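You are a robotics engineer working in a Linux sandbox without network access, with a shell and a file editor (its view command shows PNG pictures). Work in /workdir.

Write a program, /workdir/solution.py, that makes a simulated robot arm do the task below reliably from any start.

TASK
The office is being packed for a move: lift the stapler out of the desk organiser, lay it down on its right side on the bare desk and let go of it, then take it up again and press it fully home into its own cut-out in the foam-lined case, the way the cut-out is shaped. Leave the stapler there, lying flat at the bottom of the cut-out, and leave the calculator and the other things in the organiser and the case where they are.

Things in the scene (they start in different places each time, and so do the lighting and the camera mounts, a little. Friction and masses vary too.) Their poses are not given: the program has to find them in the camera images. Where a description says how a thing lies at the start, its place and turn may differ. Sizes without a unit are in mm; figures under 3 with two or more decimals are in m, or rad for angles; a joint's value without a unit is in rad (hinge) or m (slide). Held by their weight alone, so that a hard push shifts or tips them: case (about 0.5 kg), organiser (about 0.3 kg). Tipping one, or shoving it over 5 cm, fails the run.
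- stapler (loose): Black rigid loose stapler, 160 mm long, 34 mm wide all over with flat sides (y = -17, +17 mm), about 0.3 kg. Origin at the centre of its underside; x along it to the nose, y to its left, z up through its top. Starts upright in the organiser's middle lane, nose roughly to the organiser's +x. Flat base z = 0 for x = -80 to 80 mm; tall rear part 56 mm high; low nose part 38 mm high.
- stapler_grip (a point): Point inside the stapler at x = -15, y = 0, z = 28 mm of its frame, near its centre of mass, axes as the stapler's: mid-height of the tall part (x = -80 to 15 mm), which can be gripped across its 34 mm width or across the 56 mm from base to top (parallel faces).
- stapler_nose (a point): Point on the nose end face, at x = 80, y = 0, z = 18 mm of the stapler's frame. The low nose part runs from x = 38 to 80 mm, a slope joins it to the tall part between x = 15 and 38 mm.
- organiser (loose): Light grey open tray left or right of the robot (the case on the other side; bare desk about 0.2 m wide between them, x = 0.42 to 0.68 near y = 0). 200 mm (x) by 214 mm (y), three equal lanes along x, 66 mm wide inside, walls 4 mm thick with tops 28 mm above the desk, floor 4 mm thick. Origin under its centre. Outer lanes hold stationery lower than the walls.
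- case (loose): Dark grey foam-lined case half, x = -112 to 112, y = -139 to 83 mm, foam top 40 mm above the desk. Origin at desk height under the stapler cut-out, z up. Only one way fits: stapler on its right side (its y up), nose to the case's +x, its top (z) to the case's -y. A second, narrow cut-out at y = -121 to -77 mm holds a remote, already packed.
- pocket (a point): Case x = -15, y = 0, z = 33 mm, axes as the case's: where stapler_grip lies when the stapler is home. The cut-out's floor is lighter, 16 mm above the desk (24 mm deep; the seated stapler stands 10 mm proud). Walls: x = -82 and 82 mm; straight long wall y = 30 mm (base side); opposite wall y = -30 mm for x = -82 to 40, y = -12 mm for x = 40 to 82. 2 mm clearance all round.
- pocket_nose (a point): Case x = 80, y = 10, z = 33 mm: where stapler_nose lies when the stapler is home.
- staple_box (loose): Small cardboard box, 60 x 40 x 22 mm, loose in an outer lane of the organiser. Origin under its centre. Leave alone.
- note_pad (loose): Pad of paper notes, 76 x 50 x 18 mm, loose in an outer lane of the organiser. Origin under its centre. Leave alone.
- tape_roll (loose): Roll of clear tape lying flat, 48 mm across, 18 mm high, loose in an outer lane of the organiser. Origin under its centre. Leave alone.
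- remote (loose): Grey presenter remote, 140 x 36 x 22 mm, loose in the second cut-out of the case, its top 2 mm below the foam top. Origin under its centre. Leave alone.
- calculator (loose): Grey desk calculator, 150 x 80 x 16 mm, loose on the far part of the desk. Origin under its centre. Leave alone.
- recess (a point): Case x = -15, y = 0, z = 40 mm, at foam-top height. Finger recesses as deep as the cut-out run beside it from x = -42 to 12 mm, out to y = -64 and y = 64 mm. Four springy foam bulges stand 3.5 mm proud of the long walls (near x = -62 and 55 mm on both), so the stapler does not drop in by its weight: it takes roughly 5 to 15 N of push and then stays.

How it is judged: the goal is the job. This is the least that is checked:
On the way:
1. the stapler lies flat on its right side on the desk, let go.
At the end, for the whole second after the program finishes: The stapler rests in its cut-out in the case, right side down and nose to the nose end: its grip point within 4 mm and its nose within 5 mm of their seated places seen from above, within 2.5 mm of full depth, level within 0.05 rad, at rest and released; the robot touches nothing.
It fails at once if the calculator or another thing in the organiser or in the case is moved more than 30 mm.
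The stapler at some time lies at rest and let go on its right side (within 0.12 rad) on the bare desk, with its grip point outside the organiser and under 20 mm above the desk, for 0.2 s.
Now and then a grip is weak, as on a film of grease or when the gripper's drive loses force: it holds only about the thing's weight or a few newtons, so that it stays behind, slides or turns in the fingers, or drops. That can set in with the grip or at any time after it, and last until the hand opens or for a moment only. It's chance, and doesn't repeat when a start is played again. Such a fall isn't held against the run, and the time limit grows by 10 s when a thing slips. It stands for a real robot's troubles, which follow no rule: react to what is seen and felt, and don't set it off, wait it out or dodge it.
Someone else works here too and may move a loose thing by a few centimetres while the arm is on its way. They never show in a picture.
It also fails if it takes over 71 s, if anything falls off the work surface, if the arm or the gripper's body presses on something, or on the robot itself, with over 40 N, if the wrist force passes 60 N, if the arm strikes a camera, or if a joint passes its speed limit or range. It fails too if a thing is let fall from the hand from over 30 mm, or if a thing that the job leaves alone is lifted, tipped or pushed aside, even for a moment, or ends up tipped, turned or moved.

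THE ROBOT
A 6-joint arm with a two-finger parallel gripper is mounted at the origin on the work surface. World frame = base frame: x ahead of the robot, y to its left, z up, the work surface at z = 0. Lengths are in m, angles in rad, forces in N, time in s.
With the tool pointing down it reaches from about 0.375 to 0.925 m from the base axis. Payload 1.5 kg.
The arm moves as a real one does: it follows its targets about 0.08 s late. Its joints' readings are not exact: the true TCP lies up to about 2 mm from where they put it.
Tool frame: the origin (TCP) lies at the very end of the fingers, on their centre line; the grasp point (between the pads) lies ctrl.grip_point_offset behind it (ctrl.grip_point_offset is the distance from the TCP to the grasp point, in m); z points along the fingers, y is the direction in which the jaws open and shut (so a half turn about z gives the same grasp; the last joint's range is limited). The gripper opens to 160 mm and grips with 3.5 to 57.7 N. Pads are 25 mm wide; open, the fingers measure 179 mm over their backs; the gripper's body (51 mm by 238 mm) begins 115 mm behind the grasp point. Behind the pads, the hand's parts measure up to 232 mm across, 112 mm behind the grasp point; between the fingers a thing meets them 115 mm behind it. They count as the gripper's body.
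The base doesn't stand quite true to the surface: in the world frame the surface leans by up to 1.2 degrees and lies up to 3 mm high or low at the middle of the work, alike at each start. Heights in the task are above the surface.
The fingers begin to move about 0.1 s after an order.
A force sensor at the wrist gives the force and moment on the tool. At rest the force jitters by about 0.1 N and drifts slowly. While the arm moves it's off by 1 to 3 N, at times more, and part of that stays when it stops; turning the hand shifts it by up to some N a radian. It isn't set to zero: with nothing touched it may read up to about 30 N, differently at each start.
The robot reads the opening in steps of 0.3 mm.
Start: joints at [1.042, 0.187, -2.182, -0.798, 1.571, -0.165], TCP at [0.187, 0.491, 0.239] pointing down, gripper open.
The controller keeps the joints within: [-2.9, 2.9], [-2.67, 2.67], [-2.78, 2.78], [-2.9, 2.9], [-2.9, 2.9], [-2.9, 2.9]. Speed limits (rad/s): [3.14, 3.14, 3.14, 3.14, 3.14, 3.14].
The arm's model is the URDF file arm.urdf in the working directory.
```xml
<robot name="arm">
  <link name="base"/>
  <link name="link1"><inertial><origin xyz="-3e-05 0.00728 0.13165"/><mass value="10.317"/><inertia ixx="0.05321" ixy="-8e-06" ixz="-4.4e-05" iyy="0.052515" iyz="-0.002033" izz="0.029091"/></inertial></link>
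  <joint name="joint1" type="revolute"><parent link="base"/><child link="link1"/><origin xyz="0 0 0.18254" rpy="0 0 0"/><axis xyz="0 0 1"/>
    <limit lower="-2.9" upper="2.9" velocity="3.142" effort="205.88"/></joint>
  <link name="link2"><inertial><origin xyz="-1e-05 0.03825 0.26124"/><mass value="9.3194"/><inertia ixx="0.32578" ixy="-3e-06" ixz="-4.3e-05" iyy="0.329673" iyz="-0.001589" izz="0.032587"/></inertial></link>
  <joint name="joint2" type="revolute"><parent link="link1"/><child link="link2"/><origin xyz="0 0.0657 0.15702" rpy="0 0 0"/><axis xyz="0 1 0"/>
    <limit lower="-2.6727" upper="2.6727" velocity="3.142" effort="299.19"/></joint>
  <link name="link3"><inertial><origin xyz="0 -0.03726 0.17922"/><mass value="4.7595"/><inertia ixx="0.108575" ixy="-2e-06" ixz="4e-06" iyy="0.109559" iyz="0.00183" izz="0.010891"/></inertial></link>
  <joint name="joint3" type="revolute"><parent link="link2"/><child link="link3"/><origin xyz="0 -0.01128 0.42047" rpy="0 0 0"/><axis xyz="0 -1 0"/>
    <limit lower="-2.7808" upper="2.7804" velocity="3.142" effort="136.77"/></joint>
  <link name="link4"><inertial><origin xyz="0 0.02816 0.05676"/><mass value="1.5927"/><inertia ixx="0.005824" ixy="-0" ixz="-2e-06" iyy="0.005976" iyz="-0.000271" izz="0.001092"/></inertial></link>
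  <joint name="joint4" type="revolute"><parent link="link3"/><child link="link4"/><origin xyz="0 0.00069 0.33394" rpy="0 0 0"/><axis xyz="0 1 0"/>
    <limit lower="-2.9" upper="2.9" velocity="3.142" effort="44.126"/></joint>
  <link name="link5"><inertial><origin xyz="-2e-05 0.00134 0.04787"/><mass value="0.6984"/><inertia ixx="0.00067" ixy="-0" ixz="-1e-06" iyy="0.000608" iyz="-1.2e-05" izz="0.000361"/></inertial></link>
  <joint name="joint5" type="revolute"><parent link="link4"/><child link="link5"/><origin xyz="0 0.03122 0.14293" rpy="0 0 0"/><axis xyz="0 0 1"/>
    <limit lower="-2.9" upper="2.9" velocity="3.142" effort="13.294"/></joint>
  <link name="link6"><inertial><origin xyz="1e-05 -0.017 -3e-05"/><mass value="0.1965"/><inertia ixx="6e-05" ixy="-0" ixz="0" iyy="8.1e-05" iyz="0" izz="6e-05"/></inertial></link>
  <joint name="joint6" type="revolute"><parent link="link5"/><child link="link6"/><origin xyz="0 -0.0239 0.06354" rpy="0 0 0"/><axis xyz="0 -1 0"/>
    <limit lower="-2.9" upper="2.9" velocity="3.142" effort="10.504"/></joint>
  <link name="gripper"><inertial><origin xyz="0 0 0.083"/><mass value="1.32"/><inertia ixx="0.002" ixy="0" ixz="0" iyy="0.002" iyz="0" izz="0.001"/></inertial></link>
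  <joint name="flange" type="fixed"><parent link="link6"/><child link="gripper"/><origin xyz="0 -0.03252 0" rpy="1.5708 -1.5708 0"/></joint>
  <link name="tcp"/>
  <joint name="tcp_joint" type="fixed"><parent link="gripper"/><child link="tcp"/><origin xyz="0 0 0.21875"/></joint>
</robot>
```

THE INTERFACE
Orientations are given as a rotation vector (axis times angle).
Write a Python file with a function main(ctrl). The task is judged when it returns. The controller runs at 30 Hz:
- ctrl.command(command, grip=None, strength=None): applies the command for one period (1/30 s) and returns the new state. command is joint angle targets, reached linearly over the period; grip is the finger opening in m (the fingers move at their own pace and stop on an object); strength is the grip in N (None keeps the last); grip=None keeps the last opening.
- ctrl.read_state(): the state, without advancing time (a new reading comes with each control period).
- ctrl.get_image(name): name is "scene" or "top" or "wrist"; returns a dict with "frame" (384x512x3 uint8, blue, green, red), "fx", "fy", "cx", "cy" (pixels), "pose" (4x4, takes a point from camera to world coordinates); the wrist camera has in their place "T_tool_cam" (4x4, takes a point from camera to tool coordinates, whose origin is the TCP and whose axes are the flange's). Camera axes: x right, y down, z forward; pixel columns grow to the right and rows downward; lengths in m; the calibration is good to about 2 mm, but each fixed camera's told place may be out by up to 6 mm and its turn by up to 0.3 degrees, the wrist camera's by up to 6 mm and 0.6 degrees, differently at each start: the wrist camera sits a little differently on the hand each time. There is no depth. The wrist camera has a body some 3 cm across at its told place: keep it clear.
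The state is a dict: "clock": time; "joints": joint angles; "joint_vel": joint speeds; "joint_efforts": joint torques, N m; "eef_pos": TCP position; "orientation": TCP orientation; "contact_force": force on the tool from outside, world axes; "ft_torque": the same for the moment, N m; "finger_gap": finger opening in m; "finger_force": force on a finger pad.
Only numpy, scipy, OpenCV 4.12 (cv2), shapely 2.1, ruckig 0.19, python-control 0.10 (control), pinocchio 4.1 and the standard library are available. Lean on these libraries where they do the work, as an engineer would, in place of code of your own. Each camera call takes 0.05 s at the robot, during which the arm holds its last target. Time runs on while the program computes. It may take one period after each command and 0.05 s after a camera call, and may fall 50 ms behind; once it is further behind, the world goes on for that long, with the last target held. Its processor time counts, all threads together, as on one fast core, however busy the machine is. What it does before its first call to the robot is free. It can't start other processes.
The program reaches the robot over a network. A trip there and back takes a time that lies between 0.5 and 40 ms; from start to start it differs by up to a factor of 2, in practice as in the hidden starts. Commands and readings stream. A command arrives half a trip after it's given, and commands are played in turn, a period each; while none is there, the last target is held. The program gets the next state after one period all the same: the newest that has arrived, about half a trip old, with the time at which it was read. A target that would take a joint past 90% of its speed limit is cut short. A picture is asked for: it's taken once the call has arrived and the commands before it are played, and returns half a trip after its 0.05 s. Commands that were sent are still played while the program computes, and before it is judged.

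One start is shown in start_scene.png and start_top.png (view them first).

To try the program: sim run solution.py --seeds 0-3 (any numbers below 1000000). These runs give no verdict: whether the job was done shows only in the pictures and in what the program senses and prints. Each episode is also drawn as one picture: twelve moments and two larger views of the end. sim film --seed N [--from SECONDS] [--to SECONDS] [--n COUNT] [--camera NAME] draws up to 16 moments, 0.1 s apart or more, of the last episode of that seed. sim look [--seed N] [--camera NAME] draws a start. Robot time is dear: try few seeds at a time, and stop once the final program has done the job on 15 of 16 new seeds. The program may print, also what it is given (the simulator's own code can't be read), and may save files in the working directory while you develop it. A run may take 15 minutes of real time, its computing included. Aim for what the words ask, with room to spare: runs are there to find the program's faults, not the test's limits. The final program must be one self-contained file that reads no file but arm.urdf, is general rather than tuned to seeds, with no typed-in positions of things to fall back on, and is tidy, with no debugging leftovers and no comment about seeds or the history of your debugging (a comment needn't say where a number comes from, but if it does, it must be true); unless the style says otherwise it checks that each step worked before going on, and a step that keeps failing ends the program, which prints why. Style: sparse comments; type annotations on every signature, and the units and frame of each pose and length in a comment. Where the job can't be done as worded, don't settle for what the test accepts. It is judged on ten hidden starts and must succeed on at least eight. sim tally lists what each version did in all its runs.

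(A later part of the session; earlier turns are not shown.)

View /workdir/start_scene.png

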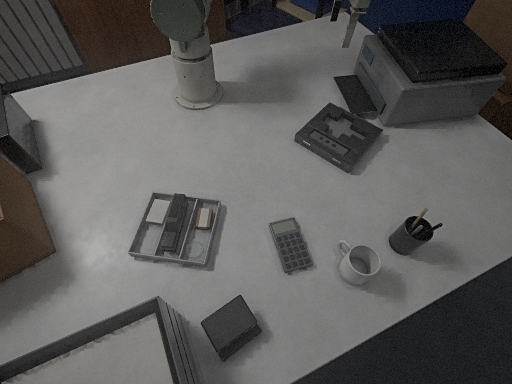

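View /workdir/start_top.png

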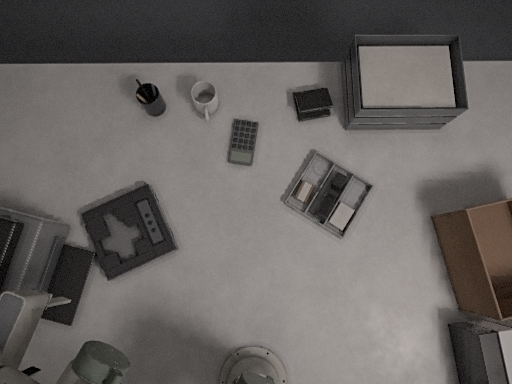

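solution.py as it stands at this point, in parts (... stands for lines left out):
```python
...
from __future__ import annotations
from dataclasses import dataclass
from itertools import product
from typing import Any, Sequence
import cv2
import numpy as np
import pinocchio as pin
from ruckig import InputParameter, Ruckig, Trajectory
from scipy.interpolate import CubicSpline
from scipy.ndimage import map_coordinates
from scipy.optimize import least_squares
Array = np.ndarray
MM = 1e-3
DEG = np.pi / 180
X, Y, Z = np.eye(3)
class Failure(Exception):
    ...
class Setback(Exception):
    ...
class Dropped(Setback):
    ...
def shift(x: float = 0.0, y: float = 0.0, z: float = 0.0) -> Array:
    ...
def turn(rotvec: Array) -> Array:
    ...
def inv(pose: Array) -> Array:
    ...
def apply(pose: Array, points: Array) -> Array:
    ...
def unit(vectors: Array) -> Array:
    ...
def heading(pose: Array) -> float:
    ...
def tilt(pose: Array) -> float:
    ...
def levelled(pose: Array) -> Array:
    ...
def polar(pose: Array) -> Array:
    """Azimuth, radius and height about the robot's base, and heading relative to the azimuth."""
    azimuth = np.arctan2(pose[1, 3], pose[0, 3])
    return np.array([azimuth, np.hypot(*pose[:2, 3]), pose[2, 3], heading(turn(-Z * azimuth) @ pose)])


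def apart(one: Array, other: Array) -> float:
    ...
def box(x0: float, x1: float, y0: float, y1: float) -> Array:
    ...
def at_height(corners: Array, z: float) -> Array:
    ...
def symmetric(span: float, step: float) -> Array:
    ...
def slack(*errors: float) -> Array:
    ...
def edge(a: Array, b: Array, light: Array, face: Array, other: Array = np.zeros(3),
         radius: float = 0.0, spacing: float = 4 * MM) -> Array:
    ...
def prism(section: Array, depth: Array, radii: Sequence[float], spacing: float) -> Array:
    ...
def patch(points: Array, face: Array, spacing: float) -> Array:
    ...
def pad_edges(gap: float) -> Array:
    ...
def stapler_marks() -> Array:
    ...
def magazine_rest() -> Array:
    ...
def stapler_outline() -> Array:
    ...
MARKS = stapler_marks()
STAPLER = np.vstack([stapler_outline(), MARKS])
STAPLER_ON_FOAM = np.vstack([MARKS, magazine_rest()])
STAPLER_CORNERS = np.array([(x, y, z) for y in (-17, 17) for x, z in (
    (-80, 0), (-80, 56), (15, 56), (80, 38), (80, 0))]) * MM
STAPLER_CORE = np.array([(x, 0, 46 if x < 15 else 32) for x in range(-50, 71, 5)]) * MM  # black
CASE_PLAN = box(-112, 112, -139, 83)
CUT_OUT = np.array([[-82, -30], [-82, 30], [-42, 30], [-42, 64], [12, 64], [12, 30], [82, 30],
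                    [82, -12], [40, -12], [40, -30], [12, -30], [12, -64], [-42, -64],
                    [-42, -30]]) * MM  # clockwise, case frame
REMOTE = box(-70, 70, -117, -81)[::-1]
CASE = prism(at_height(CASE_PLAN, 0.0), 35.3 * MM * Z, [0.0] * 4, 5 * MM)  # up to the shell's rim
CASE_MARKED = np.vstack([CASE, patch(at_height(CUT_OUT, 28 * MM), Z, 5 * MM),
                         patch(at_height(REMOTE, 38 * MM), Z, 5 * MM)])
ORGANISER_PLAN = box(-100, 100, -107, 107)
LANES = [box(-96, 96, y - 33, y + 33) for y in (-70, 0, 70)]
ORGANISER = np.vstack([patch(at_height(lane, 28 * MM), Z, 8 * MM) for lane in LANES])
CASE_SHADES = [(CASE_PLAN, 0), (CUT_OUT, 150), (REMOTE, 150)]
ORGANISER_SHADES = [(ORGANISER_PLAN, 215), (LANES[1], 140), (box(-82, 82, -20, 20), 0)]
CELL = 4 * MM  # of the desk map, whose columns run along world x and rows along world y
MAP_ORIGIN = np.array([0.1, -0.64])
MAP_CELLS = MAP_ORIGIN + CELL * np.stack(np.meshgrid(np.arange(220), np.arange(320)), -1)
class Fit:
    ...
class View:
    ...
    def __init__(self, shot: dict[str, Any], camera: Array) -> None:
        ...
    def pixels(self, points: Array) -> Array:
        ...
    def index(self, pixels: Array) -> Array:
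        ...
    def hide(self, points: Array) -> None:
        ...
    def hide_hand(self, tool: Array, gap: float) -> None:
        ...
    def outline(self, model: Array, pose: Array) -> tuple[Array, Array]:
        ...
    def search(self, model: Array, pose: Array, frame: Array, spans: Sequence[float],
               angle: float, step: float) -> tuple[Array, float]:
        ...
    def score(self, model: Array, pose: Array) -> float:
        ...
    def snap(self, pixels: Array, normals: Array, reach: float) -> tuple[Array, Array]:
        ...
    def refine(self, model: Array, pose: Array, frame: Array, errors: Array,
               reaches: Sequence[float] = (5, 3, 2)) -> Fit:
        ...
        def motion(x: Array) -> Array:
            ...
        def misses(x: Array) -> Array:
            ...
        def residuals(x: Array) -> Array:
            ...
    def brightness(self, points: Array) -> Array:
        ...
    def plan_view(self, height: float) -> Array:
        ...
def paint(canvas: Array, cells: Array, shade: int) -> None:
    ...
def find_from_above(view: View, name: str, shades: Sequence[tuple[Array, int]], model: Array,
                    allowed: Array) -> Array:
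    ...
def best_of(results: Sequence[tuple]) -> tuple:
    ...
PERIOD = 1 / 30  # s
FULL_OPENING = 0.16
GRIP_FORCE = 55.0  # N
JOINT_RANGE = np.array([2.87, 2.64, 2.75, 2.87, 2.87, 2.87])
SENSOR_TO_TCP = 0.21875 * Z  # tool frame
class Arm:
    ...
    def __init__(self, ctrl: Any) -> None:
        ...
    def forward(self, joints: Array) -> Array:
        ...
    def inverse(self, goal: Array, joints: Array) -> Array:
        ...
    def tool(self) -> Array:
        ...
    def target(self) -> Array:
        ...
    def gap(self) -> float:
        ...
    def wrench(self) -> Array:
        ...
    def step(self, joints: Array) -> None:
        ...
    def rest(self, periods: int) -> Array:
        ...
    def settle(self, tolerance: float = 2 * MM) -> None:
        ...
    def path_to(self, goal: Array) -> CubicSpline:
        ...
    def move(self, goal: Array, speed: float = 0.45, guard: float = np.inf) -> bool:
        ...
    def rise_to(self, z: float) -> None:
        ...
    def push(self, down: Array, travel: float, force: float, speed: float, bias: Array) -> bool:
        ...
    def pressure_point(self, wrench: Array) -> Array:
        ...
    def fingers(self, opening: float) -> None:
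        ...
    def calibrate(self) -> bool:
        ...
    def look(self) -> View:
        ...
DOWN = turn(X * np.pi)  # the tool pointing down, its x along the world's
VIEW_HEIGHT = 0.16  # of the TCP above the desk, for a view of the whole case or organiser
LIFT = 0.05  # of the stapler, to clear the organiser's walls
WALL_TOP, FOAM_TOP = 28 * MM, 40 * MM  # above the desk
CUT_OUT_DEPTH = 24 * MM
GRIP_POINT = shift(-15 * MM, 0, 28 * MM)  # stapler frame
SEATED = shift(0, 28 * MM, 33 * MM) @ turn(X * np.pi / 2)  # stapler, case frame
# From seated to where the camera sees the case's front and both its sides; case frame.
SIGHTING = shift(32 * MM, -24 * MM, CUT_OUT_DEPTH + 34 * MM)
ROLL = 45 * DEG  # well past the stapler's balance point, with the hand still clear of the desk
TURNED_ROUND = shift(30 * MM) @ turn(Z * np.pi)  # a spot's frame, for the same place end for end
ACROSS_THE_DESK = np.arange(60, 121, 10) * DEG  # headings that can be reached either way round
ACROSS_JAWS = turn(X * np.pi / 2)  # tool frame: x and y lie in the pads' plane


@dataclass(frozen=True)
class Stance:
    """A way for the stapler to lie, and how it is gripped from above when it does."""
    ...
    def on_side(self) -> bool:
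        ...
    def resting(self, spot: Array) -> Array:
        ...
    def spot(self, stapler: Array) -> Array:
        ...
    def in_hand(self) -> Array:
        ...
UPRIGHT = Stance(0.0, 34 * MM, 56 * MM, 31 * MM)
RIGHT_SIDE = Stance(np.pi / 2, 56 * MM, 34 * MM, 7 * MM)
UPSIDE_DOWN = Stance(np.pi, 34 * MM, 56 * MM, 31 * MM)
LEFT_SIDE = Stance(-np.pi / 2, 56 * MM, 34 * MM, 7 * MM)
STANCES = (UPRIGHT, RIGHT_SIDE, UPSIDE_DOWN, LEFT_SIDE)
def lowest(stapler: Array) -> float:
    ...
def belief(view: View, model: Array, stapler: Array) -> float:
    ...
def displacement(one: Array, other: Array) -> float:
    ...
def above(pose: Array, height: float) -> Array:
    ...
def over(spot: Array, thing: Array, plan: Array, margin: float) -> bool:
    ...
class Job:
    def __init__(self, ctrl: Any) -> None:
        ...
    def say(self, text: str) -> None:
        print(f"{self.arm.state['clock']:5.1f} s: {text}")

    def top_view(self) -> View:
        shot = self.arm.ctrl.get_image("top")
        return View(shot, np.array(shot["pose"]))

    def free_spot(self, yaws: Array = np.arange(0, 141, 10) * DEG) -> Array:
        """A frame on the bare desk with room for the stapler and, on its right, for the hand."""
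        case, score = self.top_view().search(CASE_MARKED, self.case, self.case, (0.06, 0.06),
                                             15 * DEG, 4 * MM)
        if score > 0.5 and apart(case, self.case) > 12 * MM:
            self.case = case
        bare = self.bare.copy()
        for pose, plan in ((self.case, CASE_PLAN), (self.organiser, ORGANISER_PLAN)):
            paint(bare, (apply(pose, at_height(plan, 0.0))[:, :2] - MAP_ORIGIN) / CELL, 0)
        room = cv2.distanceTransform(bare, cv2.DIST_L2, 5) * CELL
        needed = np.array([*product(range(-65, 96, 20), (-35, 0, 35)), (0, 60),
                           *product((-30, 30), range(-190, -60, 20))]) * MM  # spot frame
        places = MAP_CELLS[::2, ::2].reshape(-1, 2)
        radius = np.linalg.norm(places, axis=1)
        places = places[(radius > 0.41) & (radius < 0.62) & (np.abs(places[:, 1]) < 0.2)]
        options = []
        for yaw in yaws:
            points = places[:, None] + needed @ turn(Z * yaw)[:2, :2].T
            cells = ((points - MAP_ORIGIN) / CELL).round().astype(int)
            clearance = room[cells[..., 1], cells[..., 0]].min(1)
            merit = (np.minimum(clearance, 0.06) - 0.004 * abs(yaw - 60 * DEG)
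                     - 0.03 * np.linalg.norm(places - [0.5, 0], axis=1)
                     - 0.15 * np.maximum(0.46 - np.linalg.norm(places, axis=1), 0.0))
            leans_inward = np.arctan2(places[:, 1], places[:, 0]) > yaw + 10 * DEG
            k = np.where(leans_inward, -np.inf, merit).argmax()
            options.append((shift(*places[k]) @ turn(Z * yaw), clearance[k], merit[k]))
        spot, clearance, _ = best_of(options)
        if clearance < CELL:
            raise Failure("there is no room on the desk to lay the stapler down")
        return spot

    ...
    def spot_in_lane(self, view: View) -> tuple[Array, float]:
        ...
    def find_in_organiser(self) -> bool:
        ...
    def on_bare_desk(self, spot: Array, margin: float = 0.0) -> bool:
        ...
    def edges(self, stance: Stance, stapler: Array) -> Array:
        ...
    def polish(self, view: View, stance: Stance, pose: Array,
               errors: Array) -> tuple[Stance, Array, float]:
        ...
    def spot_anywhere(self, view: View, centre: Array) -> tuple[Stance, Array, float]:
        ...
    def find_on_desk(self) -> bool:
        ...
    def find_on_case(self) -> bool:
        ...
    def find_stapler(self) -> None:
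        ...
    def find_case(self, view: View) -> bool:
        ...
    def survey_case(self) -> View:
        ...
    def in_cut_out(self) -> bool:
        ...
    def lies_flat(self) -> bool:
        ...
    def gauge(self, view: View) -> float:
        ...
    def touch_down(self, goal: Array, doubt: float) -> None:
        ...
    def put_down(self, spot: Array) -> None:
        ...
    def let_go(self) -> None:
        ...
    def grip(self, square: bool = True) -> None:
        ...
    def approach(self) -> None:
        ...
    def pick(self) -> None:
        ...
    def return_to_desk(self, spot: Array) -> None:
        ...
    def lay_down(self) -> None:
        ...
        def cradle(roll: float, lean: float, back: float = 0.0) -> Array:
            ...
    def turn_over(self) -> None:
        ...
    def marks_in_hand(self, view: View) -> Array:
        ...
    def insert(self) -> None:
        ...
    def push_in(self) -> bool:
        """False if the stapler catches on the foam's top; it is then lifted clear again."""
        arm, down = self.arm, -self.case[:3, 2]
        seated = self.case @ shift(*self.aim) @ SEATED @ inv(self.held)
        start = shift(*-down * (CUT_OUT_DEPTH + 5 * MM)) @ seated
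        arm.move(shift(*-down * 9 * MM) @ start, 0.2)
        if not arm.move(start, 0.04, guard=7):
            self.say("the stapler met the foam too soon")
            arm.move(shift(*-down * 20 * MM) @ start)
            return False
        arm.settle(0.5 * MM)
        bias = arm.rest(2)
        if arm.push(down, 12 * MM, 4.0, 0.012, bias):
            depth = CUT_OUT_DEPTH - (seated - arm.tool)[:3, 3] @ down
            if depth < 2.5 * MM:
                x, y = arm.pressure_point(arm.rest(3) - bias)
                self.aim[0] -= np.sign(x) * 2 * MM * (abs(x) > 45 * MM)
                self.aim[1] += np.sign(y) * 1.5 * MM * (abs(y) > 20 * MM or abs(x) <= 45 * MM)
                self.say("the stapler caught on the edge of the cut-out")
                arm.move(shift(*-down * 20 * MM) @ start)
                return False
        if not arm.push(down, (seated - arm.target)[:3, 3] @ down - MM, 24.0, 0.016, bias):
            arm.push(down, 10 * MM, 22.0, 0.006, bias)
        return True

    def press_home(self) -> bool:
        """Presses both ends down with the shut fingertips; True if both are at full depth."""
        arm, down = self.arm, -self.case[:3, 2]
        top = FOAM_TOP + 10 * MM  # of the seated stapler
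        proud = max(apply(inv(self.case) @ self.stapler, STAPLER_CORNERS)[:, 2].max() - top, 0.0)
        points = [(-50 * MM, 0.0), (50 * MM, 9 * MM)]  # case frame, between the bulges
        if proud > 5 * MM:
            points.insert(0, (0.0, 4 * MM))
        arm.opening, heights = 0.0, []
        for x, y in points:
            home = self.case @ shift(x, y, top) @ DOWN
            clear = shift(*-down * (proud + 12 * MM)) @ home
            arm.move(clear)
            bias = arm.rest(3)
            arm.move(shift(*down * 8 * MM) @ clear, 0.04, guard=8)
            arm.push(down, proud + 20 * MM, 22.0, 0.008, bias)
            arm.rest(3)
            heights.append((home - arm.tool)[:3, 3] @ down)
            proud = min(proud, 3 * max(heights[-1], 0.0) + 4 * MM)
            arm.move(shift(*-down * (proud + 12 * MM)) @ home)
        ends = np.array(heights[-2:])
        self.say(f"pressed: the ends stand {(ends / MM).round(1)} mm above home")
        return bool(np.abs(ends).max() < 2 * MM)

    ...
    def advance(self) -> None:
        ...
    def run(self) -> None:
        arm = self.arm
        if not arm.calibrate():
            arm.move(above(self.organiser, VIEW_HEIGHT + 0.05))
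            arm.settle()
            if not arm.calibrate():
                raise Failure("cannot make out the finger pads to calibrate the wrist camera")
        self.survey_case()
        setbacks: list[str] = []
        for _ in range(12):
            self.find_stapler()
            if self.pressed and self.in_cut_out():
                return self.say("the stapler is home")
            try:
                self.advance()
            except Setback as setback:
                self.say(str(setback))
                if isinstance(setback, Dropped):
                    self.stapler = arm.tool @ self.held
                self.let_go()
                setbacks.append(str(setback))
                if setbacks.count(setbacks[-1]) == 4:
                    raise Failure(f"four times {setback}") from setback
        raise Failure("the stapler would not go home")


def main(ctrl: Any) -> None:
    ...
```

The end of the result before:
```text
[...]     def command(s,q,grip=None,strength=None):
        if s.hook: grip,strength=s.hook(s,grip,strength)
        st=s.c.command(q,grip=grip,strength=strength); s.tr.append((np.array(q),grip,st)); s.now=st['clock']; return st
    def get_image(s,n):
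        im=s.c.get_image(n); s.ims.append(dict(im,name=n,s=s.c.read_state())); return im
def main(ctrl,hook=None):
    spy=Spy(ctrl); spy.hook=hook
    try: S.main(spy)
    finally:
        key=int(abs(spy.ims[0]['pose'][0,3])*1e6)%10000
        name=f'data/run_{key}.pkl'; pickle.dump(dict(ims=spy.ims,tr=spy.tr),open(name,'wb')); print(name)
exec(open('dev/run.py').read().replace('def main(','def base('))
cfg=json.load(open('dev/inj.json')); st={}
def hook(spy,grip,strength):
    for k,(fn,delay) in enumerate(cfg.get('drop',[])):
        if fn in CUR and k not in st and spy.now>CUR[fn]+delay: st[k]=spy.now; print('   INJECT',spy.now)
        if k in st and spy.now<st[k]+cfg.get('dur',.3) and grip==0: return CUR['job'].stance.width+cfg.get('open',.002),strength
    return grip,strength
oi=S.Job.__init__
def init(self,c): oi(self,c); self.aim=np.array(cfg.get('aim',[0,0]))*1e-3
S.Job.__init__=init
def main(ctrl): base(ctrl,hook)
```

```bash
cd /workdir && sed -n 812,890p solution.py; ls; ls pics | head -50
```

```text

    def find_case(self, view: View) -> bool:
        """Updates the case's pose; True if it is well seen and near where it was thought to be."""
        guess = self.case
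        if self.surveyed:  # it can only have slid on the desk
            rises, errors = [0.0], slack(3, 3, 0.7, 0.1, 0.1, 1)
            fit = view.refine(CASE, guess, guess, errors, (3, 2))
            if fit.support > 0.85:
                self.case = fit.pose
                return True
        else:
            rises, errors = symmetric(9 * MM, 3 * MM), slack(3, 3, 3, 0.8, 0.8, 1)
        rough, score = view.search(CASE, guess, guess, (0.06, 0.06), 20 * DEG, 4 * MM)
        if score < 0.15:
            return False
        starts = [view.search(CASE, shift(z=rise) @ rough, rough, (6 * MM, 6 * MM), 2.5 * DEG, MM)[0]
                  for rise in rises]
        fit = max((view.refine(CASE, pose @ shift(x), pose, errors, (3, 2))
                   for pose, x in product(starts, (-4 * MM, 0.0, 4 * MM))),
                  key=lambda fit: fit.contrast * fit.support)
        # In shadow, the groove behind the front rim can be a stronger edge than the rim's own.
        ahead = view.refine(CASE, fit.pose @ shift(4 * MM), fit.pose, errors, (3, 2))
        if ahead.support > max(fit.support - 0.04, 0.85):
            fit = ahead
        self.case = fit.pose
        return fit.support > 0.75 and apart(fit.pose, guess) < 18 * MM

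    def survey_case(self) -> View:
        """Measures the case from a view of the whole of it, and returns that view."""
        for _ in range(3):
            self.arm.move(above(self.case @ shift(y=-20 * MM), VIEW_HEIGHT))
            view = self.arm.look()
            if self.find_case(view):
                self.surveyed = True
                return view
        raise Failure("cannot make out the case")

    def in_cut_out(self) -> bool:
        """Whether the stapler lies within the cut-out's walls, where the foam may grip it."""
        spot = inv(self.case) @ RIGHT_SIDE.spot(self.stapler)
        off, sunk = apart(spot, shift(-15 * MM)), FOAM_TOP - spot[2, 3]
        lined_up = off < 3.5 * MM and abs(heading(spot)) < 3 * DEG and sunk > 0
        deep = off < 8 * MM and tilt(spot) < 6 * DEG and sunk > 15 * MM
        return self.stance is RIGHT_SIDE and (lined_up or deep)

    def lies_flat(self) -> bool:
        """Whether the stapler rests on the desk or on the organiser's floor."""
        spot = self.stance.spot(self.stapler)
        ground = 0.0
        if over(spot, self.organiser, ORGANISER_PLAN, 0.0):
            ground = self.organiser[2, 3] + 4 * MM
        elif over(spot, self.case, CASE_PLAN, 0.0):
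            return False
        return spot[2, 3] < ground + 9 * MM and tilt(spot) < 5 * DEG

    # Handling the stapler

    def gauge(self, view: View) -> float:
        """Measures how the stapler sits in the hand; returns how far it has shifted there."""
        tool, before = self.arm.tool, self.held
        errors = slack(2, 0.7, 1.5, 0.3, 1, 0.4)
        near = view.refine(STAPLER, tool @ before, tool, errors)
        fit = near
        if near.support < 0.85:
            pads = tool @ shift(z=-12 * MM)
            pose, _ = view.search(STAPLER, tool @ shift(z=10 * MM) @ before, pads @ ACROSS_JAWS,
                                  (6 * MM, 12 * MM), 28 * DEG, 2 * MM)
            far = view.refine(STAPLER, pose, tool, errors * [1, 1, 2, 1, 2, 1])
            slid_out = (inv(pads) @ far.pose @ inv(tool @ before) @ pads)[2, 3]
            if (slid_out > -3 * MM and far.support > near.support + 0.12
                    and view.score(MARKS, far.pose) > view.score(MARKS, near.pose)):
                fit = far
        if fit.support > 0.5:
            self.held = inv(tool) @ fit.pose
        return displacement(self.held, before)

    def touch_down(self, goal: Array, doubt: float) -> None:
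        """Lowers the tool until the stapler touches, within doubt of the height of goal."""
        arm = self.arm
arm.urdf
data
dev
m.png
m2.png
m3.png
pics
solution.py
start_scene.png
start_top.png
film_12_3.png
film_12_4.png
film_12_5.png
film_12_6.png
film_17_10.png
film_17_6.png
film_17_7.png
film_17_8.png
film_17_9.png
film_18_11.png
film_19_12.png
film_1_1.png
film_20_11.png
film_21_13.png
film_22_14.png
film_23_15.png
film_24_15.png
film_25_13.png
film_4_1.png
film_4_2.png
film_4_3.png
film_5_1.png
film_6_3.png
film_8_1.png
film_8_2.png
look_1.png
look_10.png
look_11.png
look_12.png
look_13.png
look_14.png
look_15.png
look_16.png
look_17.png
look_18.png
look_19.png
look_2.png
look_20.png
look_21.png
look_22.png
look_23.png
look_24.png
look_25.png
look_3.png
look_4.png
look_5.png
look_6.png
look_7.png
look_8.png
look_9.png
```

```bash
cd /workdir && cat > /tmp/e.py <<'EOF'
exec(open('dev/ed.py').read())
rep('''    return np.array([azimuth, np.hypot(*pose[:2, 3]), pose[2, 3], heading(turn(-Z * azimuth) @ pose)])
''','''    yaw = heading(turn(-Z * azimuth) @ pose)
    return np.array([azimuth, np.hypot(*pose[:2, 3]), pose[2, 3], yaw])
''')
rep('''        starts = [view.search(CASE, shift(z=rise) @ rough, rough, (6 * MM, 6 * MM), 2.5 * DEG, MM)[0]
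                  for rise in rises]
''','''        starts = [view.search(CASE, shift(z=rise) @ rough, rough, (6 * MM, 6 * MM), 2.5 * DEG,
                              MM)[0] for rise in rises]
''')
rep('''        near = view.refine(STAPLER, tool @ before, tool, errors)
        fit = near
        if near.support < 0.85:
''','''        fit = view.refine(STAPLER, tool @ before, tool, errors)
        if fit.support < 0.85:  # it may have slid or turned between the pads
''')
rep('''far.support > near.support + 0.12''','far.support > fit.support + 0.12')
rep('view.score(MARKS, near.pose)','view.score(MARKS, fit.pose)')
rep('if not arm.move(start, 0.04, guard=7):','if not arm.move(start, 0.028, guard=7):')
rep('@ clear, 0.04, guard=8)','@ clear, 0.028, guard=8)')
rep('''            if self.pressed and self.in_cut_out():
                return self.say("the stapler is home")
''','''            if self.pressed:
                if not self.in_cut_out():
                    raise Failure("the stapler feels seated but does not look it")
                return self.say("the stapler is home")
''')
rep('''ACROSS_THE_DESK = np.arange''','''ANY_HEADING = np.arange(0, 141, 10) * DEG  # of the stapler on the desk, world frame
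ACROSS_THE_DESK = np.arange''')
rep('yaws: Array = np.arange(0, 141, 10) * DEG','yaws: Array = ANY_HEADING')
save()
EOF
python3 /tmp/e.py; awk 'length>100{print FILENAME": "FNR}' solution.py; python3 -m pyflakes solution.py 2>&1 | head; sim run solution.py --seeds 100-103
```

```text
seed 100: stopped at 71.00 s: out of time (71.0 s, 11.81 s of it while the program computed)
  peaks (forces smoothed over 0.04 s; joint_speed as a share of its limit): {'wrist_N': 36.8, 'joint_speed': 0.51}
seed 101: ran (43.85 s, 1.92 s of it while the program computed)
  peaks (forces smoothed over 0.04 s; joint_speed as a share of its limit): {'wrist_N': 32.53, 'joint_speed': 0.43}
  printed:
     24.2 s: took the stapler up from its right side on the desk
     41.1 s: pressed: the ends stand [-0.3 -0.6] mm above home
     42.4 s: the stapler is home
seed 102: ran (43.1 s, 1.8 s of it while the program computed)
  peaks (forces smoothed over 0.04 s; joint_speed as a share of its limit): {'wrist_N': 26.03, 'joint_speed': 0.51}
  printed:
     23.5 s: took the stapler up from its right side on the desk
     40.3 s: pressed: the ends stand [ 0.1 -0.4] mm above home
     41.6 s: the stapler is home
seed 103: ran (11.48 s, 1.4 s of it while the program computed)
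  peaks (forces smoothed over 0.04 s; joint_speed as a share of its limit): {'wrist_N': 5.67, 'joint_speed': 0.3}
  printed:
    stopped: there is no room on the desk to lay the stapler down
seed 100 drawn, picture: /workdir/pics/film_29_100.png
seed 101 drawn, picture: /workdir/pics/film_29_101.png
seed 102 drawn, picture: /workdir/pics/film_29_102.png
seed 103 drawn, picture: /workdir/pics/film_29_103.png
4 run
```

View /workdir/pics/film_29_100.png

View /workdir/pics/film_29_103.png

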